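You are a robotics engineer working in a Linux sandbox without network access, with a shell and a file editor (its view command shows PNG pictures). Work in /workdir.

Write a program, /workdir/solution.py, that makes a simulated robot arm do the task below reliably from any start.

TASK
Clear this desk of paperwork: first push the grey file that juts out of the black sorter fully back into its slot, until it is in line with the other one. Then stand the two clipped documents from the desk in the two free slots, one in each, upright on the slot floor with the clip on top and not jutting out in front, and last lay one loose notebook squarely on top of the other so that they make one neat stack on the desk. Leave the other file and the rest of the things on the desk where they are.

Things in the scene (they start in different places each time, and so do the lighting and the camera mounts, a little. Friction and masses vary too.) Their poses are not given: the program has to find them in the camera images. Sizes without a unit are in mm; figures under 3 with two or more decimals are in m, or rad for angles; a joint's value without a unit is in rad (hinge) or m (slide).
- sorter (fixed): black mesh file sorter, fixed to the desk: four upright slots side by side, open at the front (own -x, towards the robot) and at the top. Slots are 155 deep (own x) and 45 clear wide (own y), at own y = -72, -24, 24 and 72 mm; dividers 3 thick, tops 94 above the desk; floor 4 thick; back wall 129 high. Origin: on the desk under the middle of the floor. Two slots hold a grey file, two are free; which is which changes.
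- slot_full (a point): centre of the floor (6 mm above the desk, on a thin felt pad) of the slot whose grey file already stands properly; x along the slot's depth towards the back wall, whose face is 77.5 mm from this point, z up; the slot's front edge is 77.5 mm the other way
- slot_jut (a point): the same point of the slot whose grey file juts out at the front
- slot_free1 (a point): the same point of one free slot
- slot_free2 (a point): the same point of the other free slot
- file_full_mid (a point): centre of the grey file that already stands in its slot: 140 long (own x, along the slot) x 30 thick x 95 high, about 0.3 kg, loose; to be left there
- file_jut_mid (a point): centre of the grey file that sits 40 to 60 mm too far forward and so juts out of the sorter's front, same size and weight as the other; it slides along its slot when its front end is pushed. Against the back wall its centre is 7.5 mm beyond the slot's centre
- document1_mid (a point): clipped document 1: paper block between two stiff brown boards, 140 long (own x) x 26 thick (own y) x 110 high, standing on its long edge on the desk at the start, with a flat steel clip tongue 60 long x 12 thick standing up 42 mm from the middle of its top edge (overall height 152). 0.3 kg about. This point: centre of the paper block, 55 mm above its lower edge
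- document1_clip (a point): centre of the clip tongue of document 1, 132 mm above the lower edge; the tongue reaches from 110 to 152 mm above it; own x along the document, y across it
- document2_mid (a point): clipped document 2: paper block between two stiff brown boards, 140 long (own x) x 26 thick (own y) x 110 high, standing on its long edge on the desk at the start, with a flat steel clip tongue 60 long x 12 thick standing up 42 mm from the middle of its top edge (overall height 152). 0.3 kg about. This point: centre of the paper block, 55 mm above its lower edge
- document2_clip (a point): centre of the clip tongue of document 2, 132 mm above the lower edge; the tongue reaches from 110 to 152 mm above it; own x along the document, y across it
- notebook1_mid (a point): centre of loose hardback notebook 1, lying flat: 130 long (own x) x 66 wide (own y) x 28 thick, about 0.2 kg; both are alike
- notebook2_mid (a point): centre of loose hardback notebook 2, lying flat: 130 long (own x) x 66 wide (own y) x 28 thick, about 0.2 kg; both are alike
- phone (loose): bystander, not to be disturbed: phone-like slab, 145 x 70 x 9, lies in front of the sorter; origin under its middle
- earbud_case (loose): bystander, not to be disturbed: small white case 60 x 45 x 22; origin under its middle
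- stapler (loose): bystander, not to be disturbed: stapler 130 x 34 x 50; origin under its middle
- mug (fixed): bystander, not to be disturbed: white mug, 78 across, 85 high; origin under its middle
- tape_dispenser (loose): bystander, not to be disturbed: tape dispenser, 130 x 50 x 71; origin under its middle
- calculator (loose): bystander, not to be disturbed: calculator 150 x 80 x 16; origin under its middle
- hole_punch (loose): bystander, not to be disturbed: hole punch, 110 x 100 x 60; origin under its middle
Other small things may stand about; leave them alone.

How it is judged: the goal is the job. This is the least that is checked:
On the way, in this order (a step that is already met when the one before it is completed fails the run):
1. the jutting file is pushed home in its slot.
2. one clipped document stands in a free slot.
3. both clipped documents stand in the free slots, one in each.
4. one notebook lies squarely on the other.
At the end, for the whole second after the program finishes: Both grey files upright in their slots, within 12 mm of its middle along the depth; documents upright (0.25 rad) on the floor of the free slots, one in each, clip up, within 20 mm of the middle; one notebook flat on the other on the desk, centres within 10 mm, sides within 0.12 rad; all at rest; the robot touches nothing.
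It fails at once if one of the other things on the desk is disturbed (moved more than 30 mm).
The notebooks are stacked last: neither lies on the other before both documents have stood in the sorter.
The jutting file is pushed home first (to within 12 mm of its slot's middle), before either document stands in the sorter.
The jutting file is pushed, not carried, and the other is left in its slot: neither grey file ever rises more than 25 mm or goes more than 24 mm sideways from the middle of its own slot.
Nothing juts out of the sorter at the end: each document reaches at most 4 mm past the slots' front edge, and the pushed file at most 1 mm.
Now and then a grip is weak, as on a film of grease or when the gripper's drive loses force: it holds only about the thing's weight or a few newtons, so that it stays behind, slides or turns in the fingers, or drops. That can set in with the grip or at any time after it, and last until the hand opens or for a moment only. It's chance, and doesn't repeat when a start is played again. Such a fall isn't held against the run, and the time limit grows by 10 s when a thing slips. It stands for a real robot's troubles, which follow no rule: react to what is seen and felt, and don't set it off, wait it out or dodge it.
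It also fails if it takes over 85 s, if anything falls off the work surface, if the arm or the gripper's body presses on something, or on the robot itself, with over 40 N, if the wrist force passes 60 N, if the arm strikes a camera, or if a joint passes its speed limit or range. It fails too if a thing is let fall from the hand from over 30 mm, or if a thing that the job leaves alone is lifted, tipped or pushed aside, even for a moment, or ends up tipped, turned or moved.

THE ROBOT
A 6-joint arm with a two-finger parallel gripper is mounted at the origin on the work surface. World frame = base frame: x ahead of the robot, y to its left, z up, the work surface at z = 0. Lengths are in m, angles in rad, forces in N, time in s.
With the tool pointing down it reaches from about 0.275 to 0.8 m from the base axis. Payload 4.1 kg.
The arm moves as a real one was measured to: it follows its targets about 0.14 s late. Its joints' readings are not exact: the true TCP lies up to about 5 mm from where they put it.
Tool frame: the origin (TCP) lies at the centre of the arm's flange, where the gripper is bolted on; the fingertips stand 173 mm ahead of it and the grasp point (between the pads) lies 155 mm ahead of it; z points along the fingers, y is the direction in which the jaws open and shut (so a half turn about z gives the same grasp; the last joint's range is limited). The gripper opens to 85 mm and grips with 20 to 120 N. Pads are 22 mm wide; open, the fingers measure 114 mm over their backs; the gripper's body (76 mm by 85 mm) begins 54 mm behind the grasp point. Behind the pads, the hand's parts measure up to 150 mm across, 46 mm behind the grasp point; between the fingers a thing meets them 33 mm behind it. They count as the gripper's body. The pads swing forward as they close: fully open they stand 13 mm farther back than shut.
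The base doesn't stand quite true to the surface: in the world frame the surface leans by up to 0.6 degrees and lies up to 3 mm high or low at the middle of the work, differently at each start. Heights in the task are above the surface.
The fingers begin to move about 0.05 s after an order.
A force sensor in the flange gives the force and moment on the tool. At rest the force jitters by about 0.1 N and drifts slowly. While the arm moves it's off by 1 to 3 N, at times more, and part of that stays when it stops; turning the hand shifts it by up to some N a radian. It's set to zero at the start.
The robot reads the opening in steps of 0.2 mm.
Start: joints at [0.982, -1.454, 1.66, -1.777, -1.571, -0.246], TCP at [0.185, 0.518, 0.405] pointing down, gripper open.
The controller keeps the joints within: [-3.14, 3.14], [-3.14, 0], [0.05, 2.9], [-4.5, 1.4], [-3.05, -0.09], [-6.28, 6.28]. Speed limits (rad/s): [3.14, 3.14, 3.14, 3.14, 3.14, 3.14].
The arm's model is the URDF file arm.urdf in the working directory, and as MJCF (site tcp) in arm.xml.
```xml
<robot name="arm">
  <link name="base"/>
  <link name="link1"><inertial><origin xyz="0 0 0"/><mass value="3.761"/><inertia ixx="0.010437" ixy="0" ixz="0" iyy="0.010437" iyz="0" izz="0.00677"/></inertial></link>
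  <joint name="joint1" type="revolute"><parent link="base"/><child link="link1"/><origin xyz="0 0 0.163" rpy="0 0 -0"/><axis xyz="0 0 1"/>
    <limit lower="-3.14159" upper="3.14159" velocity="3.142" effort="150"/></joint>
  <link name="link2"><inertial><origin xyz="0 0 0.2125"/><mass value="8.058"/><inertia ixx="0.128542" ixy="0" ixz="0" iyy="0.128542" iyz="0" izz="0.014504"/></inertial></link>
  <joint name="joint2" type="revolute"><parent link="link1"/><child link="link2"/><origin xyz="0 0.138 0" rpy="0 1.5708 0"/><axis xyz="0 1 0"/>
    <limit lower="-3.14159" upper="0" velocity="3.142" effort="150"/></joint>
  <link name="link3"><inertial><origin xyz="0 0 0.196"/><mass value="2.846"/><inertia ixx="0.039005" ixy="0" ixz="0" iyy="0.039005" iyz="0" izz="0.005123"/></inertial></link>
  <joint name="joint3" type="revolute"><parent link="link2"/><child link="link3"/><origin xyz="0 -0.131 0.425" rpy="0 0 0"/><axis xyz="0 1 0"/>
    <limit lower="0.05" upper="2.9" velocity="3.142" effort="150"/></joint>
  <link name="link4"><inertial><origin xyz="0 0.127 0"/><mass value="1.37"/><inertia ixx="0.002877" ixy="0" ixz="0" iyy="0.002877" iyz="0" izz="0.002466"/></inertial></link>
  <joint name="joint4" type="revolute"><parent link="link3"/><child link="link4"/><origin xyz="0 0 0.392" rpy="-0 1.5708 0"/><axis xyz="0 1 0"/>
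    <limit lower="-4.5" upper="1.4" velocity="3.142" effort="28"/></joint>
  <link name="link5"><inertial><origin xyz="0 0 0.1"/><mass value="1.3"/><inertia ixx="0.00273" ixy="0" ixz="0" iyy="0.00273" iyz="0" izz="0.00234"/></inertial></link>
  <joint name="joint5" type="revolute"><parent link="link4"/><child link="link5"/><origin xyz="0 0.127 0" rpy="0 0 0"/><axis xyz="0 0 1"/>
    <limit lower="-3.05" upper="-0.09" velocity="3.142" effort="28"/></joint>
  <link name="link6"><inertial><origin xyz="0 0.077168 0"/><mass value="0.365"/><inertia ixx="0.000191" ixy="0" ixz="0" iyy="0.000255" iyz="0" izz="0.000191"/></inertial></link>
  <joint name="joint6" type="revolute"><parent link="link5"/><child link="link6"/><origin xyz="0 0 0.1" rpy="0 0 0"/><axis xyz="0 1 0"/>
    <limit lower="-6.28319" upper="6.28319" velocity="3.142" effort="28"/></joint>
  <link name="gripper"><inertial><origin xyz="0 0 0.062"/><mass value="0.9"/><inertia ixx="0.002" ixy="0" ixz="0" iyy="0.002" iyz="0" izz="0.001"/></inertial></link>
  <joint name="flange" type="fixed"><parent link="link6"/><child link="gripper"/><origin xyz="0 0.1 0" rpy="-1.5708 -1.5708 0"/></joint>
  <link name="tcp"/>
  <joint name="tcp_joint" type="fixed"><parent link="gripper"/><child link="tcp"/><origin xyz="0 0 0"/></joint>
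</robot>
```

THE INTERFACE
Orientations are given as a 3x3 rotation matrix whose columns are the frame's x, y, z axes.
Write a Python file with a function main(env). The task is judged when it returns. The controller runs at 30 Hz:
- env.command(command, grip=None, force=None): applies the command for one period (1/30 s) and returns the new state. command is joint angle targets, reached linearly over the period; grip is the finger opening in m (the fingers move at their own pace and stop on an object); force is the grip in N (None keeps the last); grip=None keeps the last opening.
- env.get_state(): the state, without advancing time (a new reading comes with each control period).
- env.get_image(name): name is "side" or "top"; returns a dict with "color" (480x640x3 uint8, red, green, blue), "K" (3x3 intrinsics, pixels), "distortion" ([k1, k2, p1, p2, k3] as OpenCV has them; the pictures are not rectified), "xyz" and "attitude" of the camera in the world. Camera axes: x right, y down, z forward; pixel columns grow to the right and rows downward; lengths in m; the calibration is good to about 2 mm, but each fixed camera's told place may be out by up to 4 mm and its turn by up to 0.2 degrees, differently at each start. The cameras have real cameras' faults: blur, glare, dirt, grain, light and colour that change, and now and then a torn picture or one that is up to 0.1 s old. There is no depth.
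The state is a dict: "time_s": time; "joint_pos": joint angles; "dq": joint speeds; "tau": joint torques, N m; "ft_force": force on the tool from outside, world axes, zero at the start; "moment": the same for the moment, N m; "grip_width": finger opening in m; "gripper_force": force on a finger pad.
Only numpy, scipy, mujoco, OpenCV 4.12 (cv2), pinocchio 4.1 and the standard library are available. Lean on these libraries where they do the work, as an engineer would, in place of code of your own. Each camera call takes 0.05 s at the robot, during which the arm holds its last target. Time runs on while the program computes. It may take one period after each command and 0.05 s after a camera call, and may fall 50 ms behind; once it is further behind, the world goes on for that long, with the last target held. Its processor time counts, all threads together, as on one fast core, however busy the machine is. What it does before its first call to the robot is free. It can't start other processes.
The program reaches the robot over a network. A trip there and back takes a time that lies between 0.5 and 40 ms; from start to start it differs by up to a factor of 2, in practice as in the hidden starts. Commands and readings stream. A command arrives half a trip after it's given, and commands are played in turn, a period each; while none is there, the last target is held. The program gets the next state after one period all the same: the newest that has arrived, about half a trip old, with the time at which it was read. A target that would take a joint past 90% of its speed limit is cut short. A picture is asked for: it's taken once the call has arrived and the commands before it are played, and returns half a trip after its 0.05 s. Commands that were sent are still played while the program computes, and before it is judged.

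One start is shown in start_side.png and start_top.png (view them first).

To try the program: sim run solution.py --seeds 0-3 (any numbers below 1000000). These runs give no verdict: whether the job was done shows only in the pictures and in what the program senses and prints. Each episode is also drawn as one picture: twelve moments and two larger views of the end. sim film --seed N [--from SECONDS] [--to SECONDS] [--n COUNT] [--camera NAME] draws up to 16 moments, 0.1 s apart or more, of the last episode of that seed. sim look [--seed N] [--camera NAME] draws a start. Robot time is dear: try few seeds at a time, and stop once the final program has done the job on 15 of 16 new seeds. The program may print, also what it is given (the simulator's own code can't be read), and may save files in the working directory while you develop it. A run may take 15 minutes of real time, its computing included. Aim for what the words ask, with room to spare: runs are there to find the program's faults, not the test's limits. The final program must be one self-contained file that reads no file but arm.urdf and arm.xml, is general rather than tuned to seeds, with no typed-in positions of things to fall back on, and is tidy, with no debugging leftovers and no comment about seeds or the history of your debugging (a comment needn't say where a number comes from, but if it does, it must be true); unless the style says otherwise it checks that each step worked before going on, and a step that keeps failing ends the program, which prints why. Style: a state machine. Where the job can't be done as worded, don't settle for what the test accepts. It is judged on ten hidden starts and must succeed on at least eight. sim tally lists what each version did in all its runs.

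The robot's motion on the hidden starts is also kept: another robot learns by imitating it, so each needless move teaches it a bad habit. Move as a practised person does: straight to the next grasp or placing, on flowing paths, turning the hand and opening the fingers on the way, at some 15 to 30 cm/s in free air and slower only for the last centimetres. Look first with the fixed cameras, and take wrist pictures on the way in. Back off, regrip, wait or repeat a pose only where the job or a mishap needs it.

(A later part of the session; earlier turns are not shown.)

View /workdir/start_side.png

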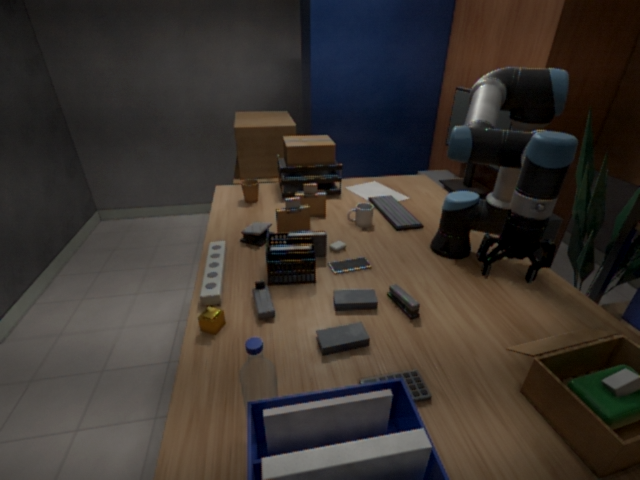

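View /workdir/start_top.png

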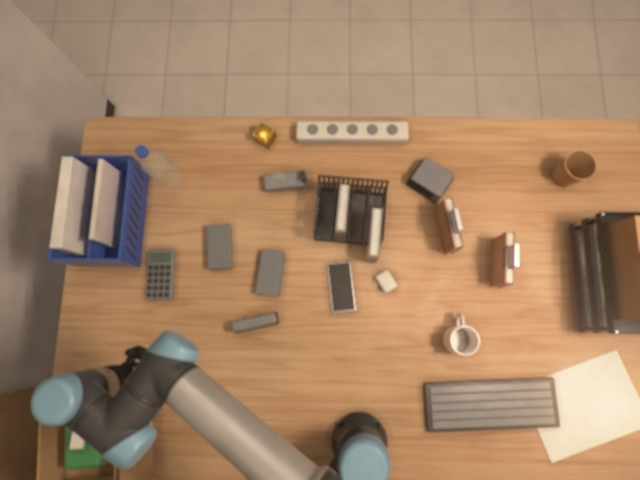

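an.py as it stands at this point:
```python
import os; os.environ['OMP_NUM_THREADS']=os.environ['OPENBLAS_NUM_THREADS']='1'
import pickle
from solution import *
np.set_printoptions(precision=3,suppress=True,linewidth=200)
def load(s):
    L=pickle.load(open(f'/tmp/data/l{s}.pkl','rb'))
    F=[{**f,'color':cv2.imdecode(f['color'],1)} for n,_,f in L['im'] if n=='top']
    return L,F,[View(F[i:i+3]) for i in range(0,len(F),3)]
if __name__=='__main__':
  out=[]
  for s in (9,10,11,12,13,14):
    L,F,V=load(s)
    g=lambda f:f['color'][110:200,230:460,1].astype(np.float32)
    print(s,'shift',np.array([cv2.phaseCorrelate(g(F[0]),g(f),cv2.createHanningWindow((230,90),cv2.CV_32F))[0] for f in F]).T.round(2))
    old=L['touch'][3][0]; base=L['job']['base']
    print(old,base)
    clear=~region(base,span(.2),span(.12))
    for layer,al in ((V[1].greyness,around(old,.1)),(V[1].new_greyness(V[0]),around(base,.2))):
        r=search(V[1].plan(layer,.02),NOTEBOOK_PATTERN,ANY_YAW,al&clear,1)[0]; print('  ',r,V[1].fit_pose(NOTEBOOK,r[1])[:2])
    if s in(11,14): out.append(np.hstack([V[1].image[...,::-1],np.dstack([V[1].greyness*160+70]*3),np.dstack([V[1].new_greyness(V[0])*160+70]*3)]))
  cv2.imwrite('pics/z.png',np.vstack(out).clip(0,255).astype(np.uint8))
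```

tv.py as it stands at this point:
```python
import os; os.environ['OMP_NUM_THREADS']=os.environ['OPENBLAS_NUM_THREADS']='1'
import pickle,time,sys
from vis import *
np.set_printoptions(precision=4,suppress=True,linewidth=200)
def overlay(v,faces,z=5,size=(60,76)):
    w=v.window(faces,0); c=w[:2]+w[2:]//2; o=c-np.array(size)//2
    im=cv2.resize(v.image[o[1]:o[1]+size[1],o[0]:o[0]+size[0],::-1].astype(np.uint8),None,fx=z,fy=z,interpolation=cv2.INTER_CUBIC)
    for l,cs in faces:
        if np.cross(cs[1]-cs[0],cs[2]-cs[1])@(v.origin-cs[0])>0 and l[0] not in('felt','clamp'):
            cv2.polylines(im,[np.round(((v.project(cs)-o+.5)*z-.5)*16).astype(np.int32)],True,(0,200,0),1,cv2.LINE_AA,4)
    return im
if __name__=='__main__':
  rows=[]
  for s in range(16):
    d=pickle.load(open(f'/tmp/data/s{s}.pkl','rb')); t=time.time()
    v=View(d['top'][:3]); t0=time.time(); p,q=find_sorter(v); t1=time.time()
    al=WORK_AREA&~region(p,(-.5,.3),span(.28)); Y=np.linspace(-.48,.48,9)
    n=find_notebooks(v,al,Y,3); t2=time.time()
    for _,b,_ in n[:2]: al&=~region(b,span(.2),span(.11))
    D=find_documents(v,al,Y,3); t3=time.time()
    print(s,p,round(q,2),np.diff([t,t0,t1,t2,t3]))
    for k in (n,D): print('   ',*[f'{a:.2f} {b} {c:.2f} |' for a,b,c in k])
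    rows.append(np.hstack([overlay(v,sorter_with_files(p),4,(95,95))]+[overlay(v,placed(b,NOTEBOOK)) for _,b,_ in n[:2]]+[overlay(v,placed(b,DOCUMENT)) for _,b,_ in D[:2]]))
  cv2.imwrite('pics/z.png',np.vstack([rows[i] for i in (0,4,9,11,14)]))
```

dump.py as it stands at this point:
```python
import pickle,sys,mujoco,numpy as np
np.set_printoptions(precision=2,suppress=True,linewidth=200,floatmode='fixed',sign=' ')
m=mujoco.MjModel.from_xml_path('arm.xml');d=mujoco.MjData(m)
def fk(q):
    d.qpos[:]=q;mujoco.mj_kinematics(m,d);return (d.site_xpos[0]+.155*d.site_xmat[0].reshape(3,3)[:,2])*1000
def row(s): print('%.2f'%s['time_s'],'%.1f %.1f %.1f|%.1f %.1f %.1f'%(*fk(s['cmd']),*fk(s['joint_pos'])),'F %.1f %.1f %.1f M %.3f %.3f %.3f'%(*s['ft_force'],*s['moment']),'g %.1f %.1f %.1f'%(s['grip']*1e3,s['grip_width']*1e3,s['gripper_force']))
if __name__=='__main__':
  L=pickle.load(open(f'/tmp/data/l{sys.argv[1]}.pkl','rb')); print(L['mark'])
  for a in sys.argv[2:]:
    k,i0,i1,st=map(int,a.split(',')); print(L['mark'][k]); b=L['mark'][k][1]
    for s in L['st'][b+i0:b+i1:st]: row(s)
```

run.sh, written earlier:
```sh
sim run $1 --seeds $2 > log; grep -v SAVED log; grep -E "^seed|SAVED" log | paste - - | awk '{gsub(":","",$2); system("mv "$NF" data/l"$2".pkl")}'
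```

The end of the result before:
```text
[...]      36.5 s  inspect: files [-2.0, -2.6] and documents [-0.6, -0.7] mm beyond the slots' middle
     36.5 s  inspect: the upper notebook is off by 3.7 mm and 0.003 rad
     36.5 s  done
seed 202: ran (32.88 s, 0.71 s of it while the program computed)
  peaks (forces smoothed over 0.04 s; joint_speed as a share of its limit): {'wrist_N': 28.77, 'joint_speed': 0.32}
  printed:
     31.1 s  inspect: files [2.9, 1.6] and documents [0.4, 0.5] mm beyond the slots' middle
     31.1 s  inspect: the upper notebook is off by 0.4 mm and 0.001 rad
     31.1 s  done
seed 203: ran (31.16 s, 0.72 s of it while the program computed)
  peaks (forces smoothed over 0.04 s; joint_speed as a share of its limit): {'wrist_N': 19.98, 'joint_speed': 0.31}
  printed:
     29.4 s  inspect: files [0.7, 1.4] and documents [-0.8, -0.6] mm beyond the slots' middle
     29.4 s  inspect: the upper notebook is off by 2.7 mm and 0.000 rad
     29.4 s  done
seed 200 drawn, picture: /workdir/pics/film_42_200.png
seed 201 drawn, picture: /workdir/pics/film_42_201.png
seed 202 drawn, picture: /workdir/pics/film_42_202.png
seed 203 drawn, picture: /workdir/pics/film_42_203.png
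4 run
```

```bash
cd /workdir; mv $(sim look --seed 201 --camera top | awk '{print $2}') /tmp/look/201.png; cat > nb.py <<'E'
from an import *
import glob
from tv import overlay
np.set_printoptions(precision=1,suppress=True,linewidth=200)
d0=pickle.load(open('/tmp/data/s1.pkl','rb'))
sets=[(s,pickle.load(open(f'/tmp/data/s{s}.pkl','rb'))['top']) for s in range(16)]+[(f[-7:-4],[{**d0['top'][0],'color':cv2.imread(f)[...,::-1]}]*3) for f in sorted(glob.glob('/tmp/look/*'))[-45:]]
class E:
    def get_state(s): return d0['state']
    def get_image(s,n): return s.f.pop(0)
R=[];O=[]
for s,f in sets:
    e=E(); e.f=list(f); j=Job(e); j.survey(); v=j.first_view
    for b in (j.book,j.base):
        a,c=(v.fit_pose(NOTEBOOK,b+[o,o,0])[0] for o in(.005,-.005))
        g=v.fit_pose([(('c','z'),k) for _,k in NOTEBOOK],b)[0]
        r=np.r_[(a-c)[:2],(g-b)[:2]*[1,np.sign(b[1])]]*1e3; R.append(r)
        if np.abs(r).max()>3 or s=='201': print(s,b*1e3,r); O.append(overlay(v,placed(b,NOTEBOOK)))
print(np.mean(R,0),np.std(R,0))
O=O[-12:]; O+= [O[0]*0]*(-len(O)%6); cv2.imwrite('pics/z.png',np.vstack([np.hstack(O[i:i+6]) for i in range(0,len(O),6)]))
E
python3 nb.py
```

View /workdir/pics/z.png

View /workdir/pics/film_42_201.png

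```text
144 [541.2 280.8 137. ] [5.2 0.7 1.3 0.9]
201 [ 512.6 -395.7  -85.2] [-0.2  0.   0.3  0.1]
201 [ 486.2  418.7 -221.3] [0.1 0.1 0.8 2. ]
[0.2 0.1 0.8 0.9] [0.5 0.1 0.5 0.5]
```

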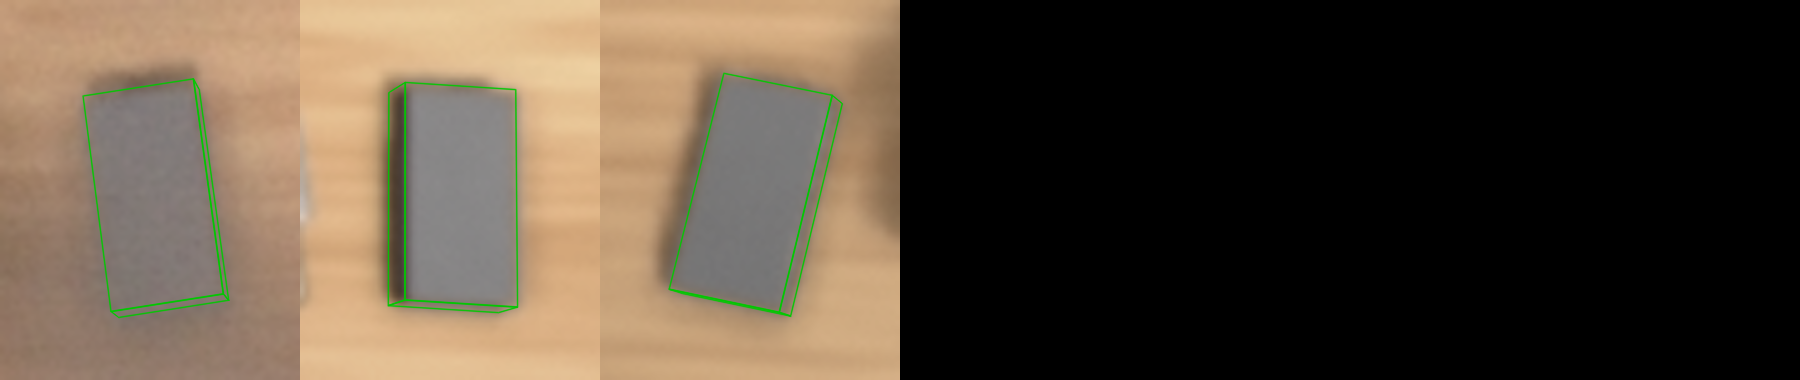

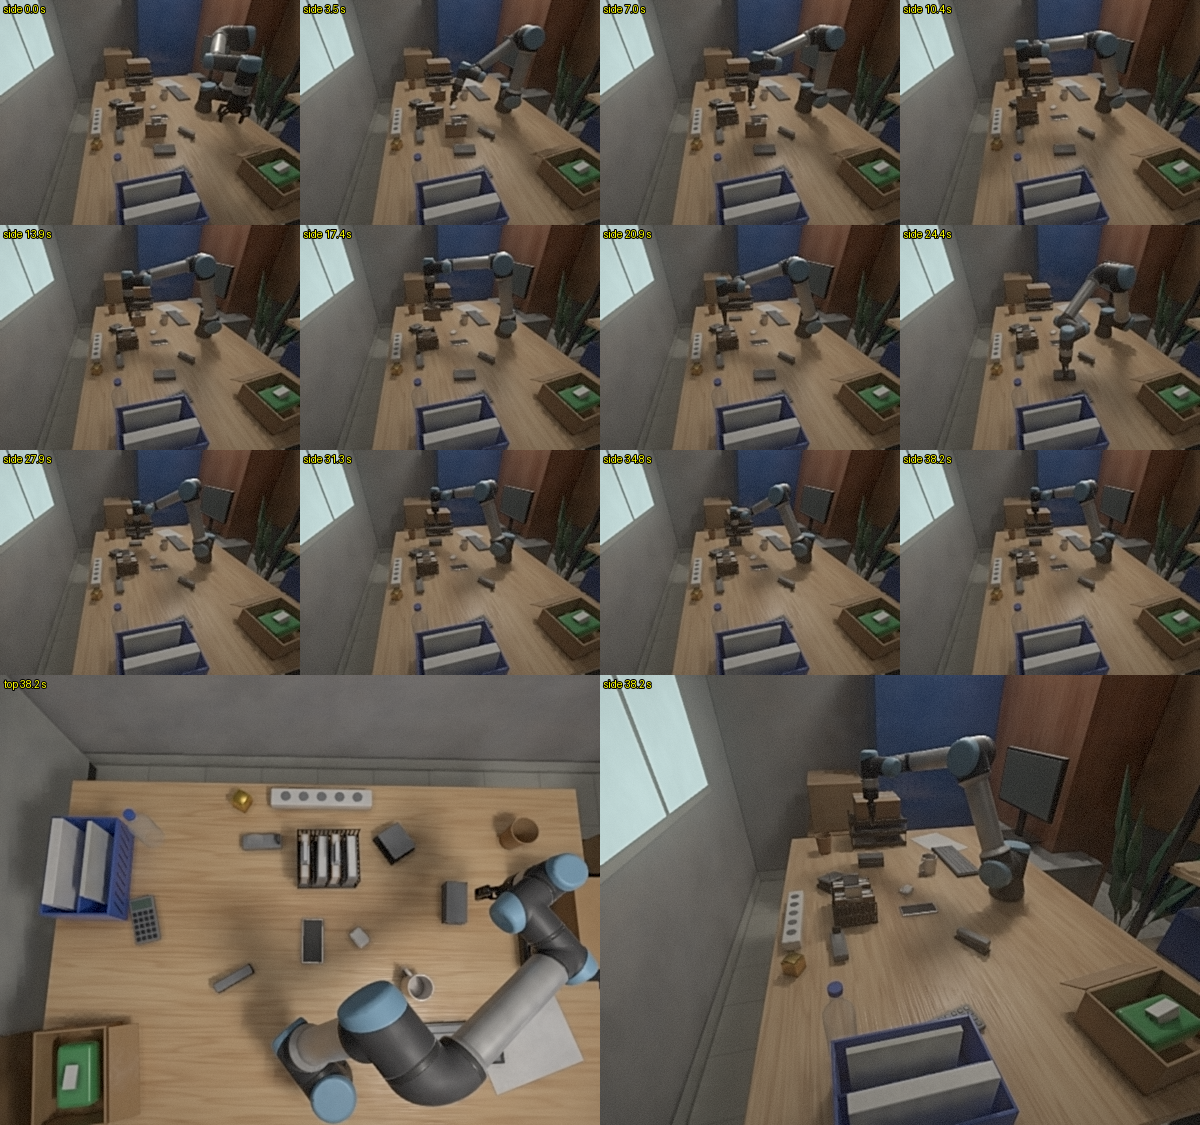

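```bash
cd /workdir; sim run solution.py --seeds 204-209 | grep -v drawn
```

```text
seed 204: ran (32.46 s, 0.74 s of it while the program computed)
  peaks (forces smoothed over 0.04 s; joint_speed as a share of its limit): {'wrist_N': 18.31, 'joint_speed': 0.3}
  printed:
     30.6 s  inspect: files [0.6, 2.2] and documents [1.3, 1.0] mm beyond the slots' middle
     30.6 s  inspect: the upper notebook is off by 2.2 mm and 0.011 rad
     30.6 s  done
seed 205: ran (31.12 s, 0.78 s of it while the program computed)
  peaks (forces smoothed over 0.04 s; joint_speed as a share of its limit): {'wrist_N': 22.0, 'joint_speed': 0.33}
  printed:
     29.2 s  inspect: files [1.0, -2.0] and documents [3.2, 2.8] mm beyond the slots' middle
     29.2 s  inspect: the upper notebook is off by 0.6 mm and 0.004 rad
     29.2 s  done
seed 206: ran (30.92 s, 0.82 s of it while the program computed)
  peaks (forces smoothed over 0.04 s; joint_speed as a share of its limit): {'wrist_N': 19.94, 'joint_speed': 0.33}
  printed:
     29.0 s  inspect: files [-1.8, -4.6] and documents [-2.7, -2.5] mm beyond the slots' middle
     29.0 s  inspect: the upper notebook is off by 1.7 mm and 0.006 rad
     29.0 s  done
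seed 207: ran (30.58 s, 0.72 s of it while the program computed)
  peaks (forces smoothed over 0.04 s; joint_speed as a share of its limit): {'wrist_N': 19.74, 'joint_speed': 0.31}
  printed:
     28.7 s  inspect: files [3.5, 0.4] and documents [2.4, 1.9] mm beyond the slots' middle
     28.7 s  inspect: the upper notebook is off by 1.0 mm and 0.000 rad
     28.7 s  done
seed 208: ran (32.47 s, 0.92 s of it while the program computed)
  peaks (forces smoothed over 0.04 s; joint_speed as a share of its limit): {'wrist_N': 22.87, 'joint_speed': 0.3}
  printed:
     14.5 s  inspect: files [-2.1, -4.0] and documents [0.7] mm beyond the slots' middle
     30.6 s  inspect: files [-1.7, -3.8] and documents [1.7, 0.7] mm beyond the slots' middle
     30.6 s  inspect: the upper notebook is off by 2.3 mm and 0.001 rad
     30.6 s  done
seed 209: ran (35.68 s, 0.71 s of it while the program computed)
  peaks (forces smoothed over 0.04 s; joint_speed as a share of its limit): {'wrist_N': 22.41, 'joint_speed': 0.3}
  printed:
     10.8 s  file_document: the document came down on the sorter's rim
     12.3 s  file_document: the document came down on the sorter's rim
     33.9 s  inspect: files [0.7, 2.5] and documents [0.4, 1.1] mm beyond the slots' middle
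     33.9 s  inspect: the upper notebook is off by 3.8 mm and 0.012 rad
     33.9 s  done
6 run
```

```bash
cd /workdir; mkdir -p /tmp/films; cp pics/film_* /tmp/films/; cat solution.py logw.py > dev.py; bash run.sh dev.py 207-209 | grep -v drawn; python3 - <<'E'
from an import *
import dump
np.set_printoptions(precision=2,suppress=True,linewidth=220)
for s in (207,208,209):
    L,F,V=load(s); M=L['mark']; i=M[2][1]; so=L['job']['sorter']
    p=find_sorter(V[0])[0]; print(s,'layout',p[3:]*1e3)
    S=L['st'][i-44:i]; x=np.array([to_local(so,dump.fk(t['joint_pos'])/1e3)[0]*1e3 for t in S]); m=np.array([t['moment'][1] for t in S])
    print(' '.join(f'{a:.0f}:{b-m[0]:.2f}' for a,b in zip(x,m)))
    for n,i in M:
        if n in('file_document','stack_notebook'):
            S=L['st'][i-20:i]; print('  ',n[:4],' '.join(f"{t['grip_width']*1e3:.0f}:{t['moment'][0]-S[0]['moment'][0]:.2f}" for t in S))
    fz=np.array([t['ft_force'][2] for t in L['st']])
    for i in np.flatnonzero((fz[1:]>9)&(fz[:-1]<=9))[:3]:
        if dump.fk(L['st'][i]['joint_pos'])[2]>100 and s>207:
            for k in (-6,0,1,2,3): dump.row(L['st'][i+k])
            print()
    E=[find_paper_edge(V[-1],so,k) for k in range(4)]; fs=[slot_at(y) for _,y in L['job']['files']]; o=fs+[k for k in range(4) if k not in fs]
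    print('  final y',o,(measure_in_sorter(V[-1],so,[*FILES]+[FILED_DOCUMENT]*2,[E[k] for k in o])[:,1]-np.array(SLOT_Y)[o])*1e3)
E
```

```text
seed 207: ran (35.5 s, 1.08 s of it while the program computed)
  peaks (forces smoothed over 0.04 s; joint_speed as a share of its limit): {'wrist_N': 19.75, 'joint_speed': 0.31}
  printed:
     17.0 s  file_document: the thing slipped out of the hand
     18.3 s  inspect: files [2.3, -1.4] and documents [2.0] mm beyond the slots' middle
     33.6 s  inspect: files [3.4, 0.4] and documents [2.4, 2.4] mm beyond the slots' middle
     33.6 s  inspect: the upper notebook is off by 0.6 mm and 0.002 rad
     33.6 s  done
    survey@0 push_file@0 pick_document@138 file_document@226 pick_document@363 file_document@472 inspect@490 pick_document@528 file_document@601 pick_notebook@748 stack_notebook@857 inspect@935
    touch [(0.1, 1.5), (0.26, -0.2), (0.4, -0.1), (0.4, -2.9), (-0.25, 0.2)]
    pad-force dips [16.7, 16.9]
seed 208: ran (30.67 s, 0.81 s of it while the program computed)
  peaks (forces smoothed over 0.04 s; joint_speed as a share of its limit): {'wrist_N': 22.87, 'joint_speed': 0.3}
  printed:
     28.8 s  inspect: files [-1.7, -3.7] and documents [1.7, 0.8] mm beyond the slots' middle
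     28.8 s  inspect: the upper notebook is off by 2.2 mm and 0.001 rad
     28.8 s  done
    survey@0 push_file@0 pick_document@130 file_document@234 pick_document@363 file_document@466 pick_notebook@608 stack_notebook@718 inspect@793
    touch [(0.08, -1.1), (-0.25, 0.5), (-0.4, -0.3), (0.26, -0.4)]
    pad-force dips []
seed 209: ran (33.28 s, 0.75 s of it while the program computed)
  peaks (forces smoothed over 0.04 s; joint_speed as a share of its limit): {'wrist_N': 22.91, 'joint_speed': 0.3}
  printed:
     31.5 s  inspect: files [0.9, 2.8] and documents [1.2, 1.2] mm beyond the slots' middle
     31.5 s  inspect: the upper notebook is off by 5.0 mm and 0.006 rad
     31.5 s  done
    survey@0 push_file@0 pick_document@155 file_document@249 pick_document@376 file_document@470 pick_notebook@595 stack_notebook@720 inspect@870
    touch [(-0.03, 2.7), (-0.26, 5.1), (0.26, -0.2), (-0.4, 6.6)]
    pad-force dips []
3 run
207 layout [  1.99 -22.83 -53.80  70.41]
-159:0.00 -157:0.01 -154:0.01 -152:0.02 -150:0.00 -148:0.00 -146:0.01 -144:0.01 -142:0.03 -140:0.02 -138:0.01 -136:0.02 -134:0.68 -132:0.29 -130:0.24 -128:0.23 -126:0.23 -124:0.25 -122:0.25 -120:0.25 -118:0.26 -116:0.24 -114:0.23 -112:0.26 -110:0.26 -108:0.25 -106:0.26 -104:0.27 -102:0.26 -100:0.27 -98:0.26 -96:0.25 -94:0.27 -92:0.27 -90:0.27 -88:0.26 -86:0.26 -84:0.18 -83:0.15 -82:0.19 -81:0.20 -80:0.20 -80:0.21 -79:0.21
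   file 37:0.00 36:-0.00 34:0.00 33:0.01 31:0.00 30:0.00 28:-0.00 27:0.00 25:0.00 24:-0.00 22:-0.00 21:0.00 19:0.00 18:-0.00 16:0.00 15:0.01 13:-0.03 12:-0.17 12:0.05 12:0.04
   file 37:0.00 36:-0.01 34:-0.00 33:-0.01 31:0.00 30:-0.00 28:-0.00 27:-0.00 25:-0.00 24:-0.00 22:-0.01 21:-0.00 19:-0.01 18:-0.01 16:-0.03 15:-0.02 13:-0.00 12:-0.87 12:0.20 12:0.10
   file 37:0.00 36:0.00 34:0.00 33:0.01 31:-0.00 30:0.00 28:0.00 27:0.00 25:0.01 24:0.00 22:0.00 21:0.00 19:0.00 18:-0.05 16:-0.03 15:-0.02 13:-0.02 12:-0.99 12:0.24 12:0.12
   stac 85:0.00 85:-0.00 85:-0.01 85:-0.00 84:-0.01 82:-0.01 81:0.00 79:-0.00 78:0.01 76:0.00 75:0.00 73:0.01 72:-0.00 70:0.01 69:0.01 67:0.48 66:-0.08 65:0.11 65:0.26 65:0.28
  final y [1, 3, 0, 2] [ 0.92 -2.77  0.39 -1.01]
208 layout [ -1.50  23.51 -38.96  71.78]
-165:0.00 -165:0.02 -163:0.03 -162:0.03 -159:0.02 -157:-0.01 -154:-0.05 -151:-0.08 -149:-0.09 -146:-0.08 -144:-0.08 -142:-0.08 -140:-0.07 -138:-0.07 -136:-0.07 -133:-0.07 -131:-0.07 -129:-0.08 -127:-0.08 -125:-0.08 -123:-0.08 -121:0.33 -119:0.18 -117:0.16 -115:0.16 -113:0.16 -111:0.17 -109:0.17 -107:0.16 -105:0.17 -103:0.17 -101:0.17 -99:0.17 -97:0.18 -95:0.17 -93:0.17 -91:0.16 -90:0.09 -88:0.10 -87:0.12 -86:0.13 -85:0.13 -85:0.13 -84:0.14
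   file 37:0.00 36:-0.00 34:-0.00 33:-0.01 31:0.00 30:-0.01 28:-0.00 27:0.00 25:0.00 24:-0.00 22:-0.00 21:-0.00 19:0.00 18:-0.00 16:-0.00 15:-0.01 13:0.13 12:0.36 11:0.04 11:0.03
   file 37:0.00 36:-0.01 34:0.00 33:0.00 31:0.00 30:0.01 28:0.00 27:0.00 25:-0.00 24:0.00 22:-0.00 21:-0.00 19:-0.00 18:0.00 16:0.00 15:0.00 13:-0.07 12:-0.10 11:0.06 11:0.02
   stac 85:0.00 85:-0.00 85:-0.00 85:-0.00 84:-0.00 82:-0.01 81:0.00 79:-0.00 78:-0.00 76:-0.00 75:-0.00 73:0.00 72:0.00 70:-0.00 69:-0.00 67:0.17 66:-0.21 65:-0.07 65:-0.05 65:-0.02
12.39 663.6 -9.5 147.0|663.5 -9.4 150.7 F -2.4 2.1 -1.9 M -0.027 -0.025 -0.046 g 0.0 11.5 32.8
12.59 663.6 -9.5 143.0|663.5 -9.5 146.1 F -2.0 2.0 -1.8 M -0.024 -0.012 -0.045 g 0.0 11.5 32.8
12.62 663.6 -9.5 142.3|663.6 -9.5 145.7 F -4.5 2.7 10.0 M 0.057 0.694 -0.027 g 0.0 11.5 34.4
12.66 663.6 -9.5 148.7|663.8 -9.6 145.6 F -8.7 2.8 19.4 M 0.191 1.767 -0.022 g 0.0 11.5 36.1
12.69 663.6 -9.5 145.7|664.0 -9.6 145.5 F -8.7 2.9 21.6 M 0.262 1.832 -0.032 g 0.0 11.5 36.3

20.56 663.9 -57.6 147.2|663.8 -57.6 150.9 F -2.3 2.2 -2.2 M -0.024 -0.020 -0.046 g 0.0 11.5 33.0
20.76 663.9 -57.6 143.2|663.8 -57.5 146.3 F -2.3 1.9 -1.3 M -0.024 0.024 -0.035 g 0.0 11.5 33.0
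20.79 663.9 -57.6 142.5|663.9 -57.6 145.9 F -5.2 1.6 9.7 M 0.116 0.695 -0.019 g 0.0 11.5 34.6
20.82 663.9 -57.6 148.9|664.1 -57.7 145.8 F -8.3 2.3 19.0 M 0.260 1.610 -0.016 g 0.0 11.5 36.1
20.86 663.9 -57.6 145.9|664.3 -57.8 145.7 F -8.8 2.4 22.5 M 0.381 1.813 -0.012 g 0.0 11.5 36.5

  final y [2, 3, 0, 1] [-0.18 -1.22 -0.40 -1.02]
209 layout [  1.38  26.56 -41.59 -22.33]
-134:0.00 -132:0.00 -130:0.00 -128:0.00 -126:0.01 -124:0.02 -122:0.09 -120:0.14 -118:0.16 -116:0.17 -114:0.17 -112:0.17 -110:0.18 -108:0.18 -106:0.17 -104:0.17 -102:0.17 -100:0.16 -98:0.18 -96:0.18 -94:0.19 -92:0.19 -90:0.19 -88:0.19 -86:0.19 -84:0.15 -82:0.11 -81:0.12 -80:0.13 -79:0.26 -79:2.57 -79:3.24 -78:3.81 -78:3.64 -78:3.86 -78:4.03 -78:4.13 -78:4.19 -78:4.23 -78:4.25 -78:4.26 -78:4.27 -78:4.27 -78:4.28
   file 37:0.00 35:-0.00 34:-0.00 32:-0.00 31:-0.00 29:-0.00 28:0.01 26:0.00 25:0.00 23:0.00 22:0.11 20:-0.02 19:-0.03 17:-0.04 16:0.00 14:0.09 13:0.35 12:-1.00 11:-0.07 11:-0.07
   file 37:0.00 35:0.00 34:0.00 32:0.00 31:0.00 29:-0.00 28:-0.00 26:0.00 25:0.00 23:0.01 22:0.00 20:0.00 19:-0.00 17:-0.07 16:-0.05 14:-0.04 13:-0.17 12:-0.89 11:-0.10 11:-0.04
   stac 85:0.00 85:0.01 85:-0.01 85:-0.00 84:-0.00 82:0.00 81:-0.00 79:0.00 78:0.00 76:0.00 75:0.01 73:0.43 72:0.01 70:-0.03 69:-0.02 67:-0.01 66:0.27 65:0.08 65:0.26 65:0.28
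12.76 656.9 -81.6 145.1|656.7 -81.6 148.0 F 3.6 -1.7 -2.5 M 0.023 -0.017 -0.182 g 0.0 11.5 33.1
12.96 656.9 -81.6 141.1|656.7 -81.6 143.9 F 3.9 -1.8 -2.4 M 0.026 -0.008 -0.177 g 0.0 11.5 33.1
12.99 656.9 -81.6 140.4|656.9 -81.6 143.6 F 0.8 -0.5 12.4 M 0.355 0.833 -0.183 g 0.0 11.7 35.4
13.03 656.9 -81.6 146.6|657.1 -81.7 143.5 F -0.4 -0.2 16.0 M 0.444 1.264 -0.182 g 0.0 11.7 36.0
13.06 656.9 -81.6 143.6|657.3 -81.7 143.4 F -0.7 0.1 20.6 M 0.526 1.536 -0.178 g 0.0 11.7 36.6

20.06 670.7 60.5 146.4|670.5 60.5 149.6 F 3.8 -2.2 -3.0 M 0.010 -0.009 -0.181 g 0.0 11.5 33.8
20.26 670.7 60.5 142.4|670.5 60.5 145.2 F 4.0 -2.7 -1.8 M 0.030 -0.017 -0.189 g 0.0 11.5 33.8
20.29 670.7 60.5 141.7|670.6 60.5 144.7 F 0.3 -2.1 10.7 M 0.115 0.714 -0.164 g 0.0 11.5 35.9
20.32 670.5 60.5 147.6|670.8 60.5 144.6 F 0.2 -1.8 11.4 M 0.078 0.783 -0.176 g 0.0 11.5 35.9
20.36 670.6 60.5 144.7|671.0 60.5 144.5 F -1.4 -1.7 18.6 M 0.150 1.315 -0.178 g 0.0 11.5 36.9

  final y [2, 1, 0, 3] [ 2.26  2.18  0.39 -1.31]
```

```bash
cd /workdir; python3 - <<'E'
from an import *
import dump
from tv import overlay
np.set_printoptions(precision=2,suppress=True,linewidth=220)
for s in (4,6,8,9,10,11,12,13,14,15,207,208,209):
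    L,F,V=load(s); i=L['mark'][2][1]; so=L['job']['sorter']; S=L['st']; R=rot_z(so[2])
    print(s,'x %.1f'%(to_local(so,dump.fk(S[i-1]['joint_pos'])/1e3)[0]*1e3),(S[i-1]['ft_force']-S[i+10]['ft_force'])@R,(S[i-1]['moment']-S[i+10]['moment'])@R,'pad %.1f'%S[i-1]['gripper_force'],find_sorter(V[0])[0][3:]*1e3)
O=[]
for s in (207,208,209):
    L,F,V=load(s); so=L['job']['sorter']
    for v in (V[0],V[-1]):
        g=np.stack(np.meshgrid(np.linspace(.12,-.15,540),np.linspace(.12,-.12,480),[.101],indexing='ij'),-1)[:,:,0]
        px=v.project(to_world(so,g)).astype(np.float32); im=cv2.remap(v.image[...,::-1].copy(),px,None,cv2.INTER_CUBIC)
        for x in(.0775,-.0775): im[int((.12-x)*2000)]=(0,255,0)
        O.append(im)
cv2.imwrite('pics/z.png',np.vstack([np.hstack(O[::2]),np.hstack(O[1::2])]).clip(0,255).astype(np.uint8))
E
```

View /workdir/pics/z.png

```text
4 x -80.1 [-1.85  0.74  2.02] [ 0.03  0.24  0.00] pad 0.4 [  0.19 -26.43 -41.71  70.90]
6 x -80.2 [-1.24 -0.35  2.53] [-0.02  0.23 -0.03] pad 0.3 [  1.50  70.26 -43.55 -22.41]
8 x -80.8 [-2.45  0.11  1.36] [ 0.00  0.24  0.01] pad 0.5 [  1.60 -24.31 -46.79 -74.15]
9 x -88.9 [-1.73  0.64  1.65] [ 0.01  0.30 -0.01] pad 0.5 [ -0.49 -24.00 -42.21  72.25]
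10 x -84.0 [-2.87 -0.61  1.40] [-0.01  0.20 -0.02] pad 0.3 [  1.12 -23.51 -43.21  70.55]
11 x -80.2 [-2.21  0.73  2.79] [-0.00  0.18  0.01] pad 0.7 [ -1.30  24.74 -57.85 -72.06]
12 x -84.3 [-2.82  0.07  0.88] [ 0.01  0.12  0.07] pad 0.7 [ -2.12 -27.02 -42.59 -72.67]
13 x -79.8 [-7.08 -0.21  3.32] [ 0.04  1.19 -0.11] pad 0.4 [  1.49 -71.92 -48.03 -21.69]
14 x -78.7 [-2.24  0.39  1.37] [-0.01  0.18  0.02] pad 0.6 [  1.65 -75.56 -49.56  67.37]
15 x -80.0 [-1.82  1.24  2.57] [ 0.02  0.10  0.01] pad 0.4 [  0.31 -22.35 -42.51 -72.89]
207 x -79.2 [-1.70 -2.09  0.90] [-0.00  0.24  0.00] pad 0.4 [  1.99 -22.83 -53.80  70.41]
208 x -84.3 [-1.89 -0.36  2.30] [-0.01  0.24  0.00] pad 0.6 [ -1.50  23.51 -38.96  71.78]
209 x -78.4 [-23.00  -1.35   4.38] [-0.24  4.27  0.49] pad 0.3 [  1.38  26.56 -41.59 -22.33]
```

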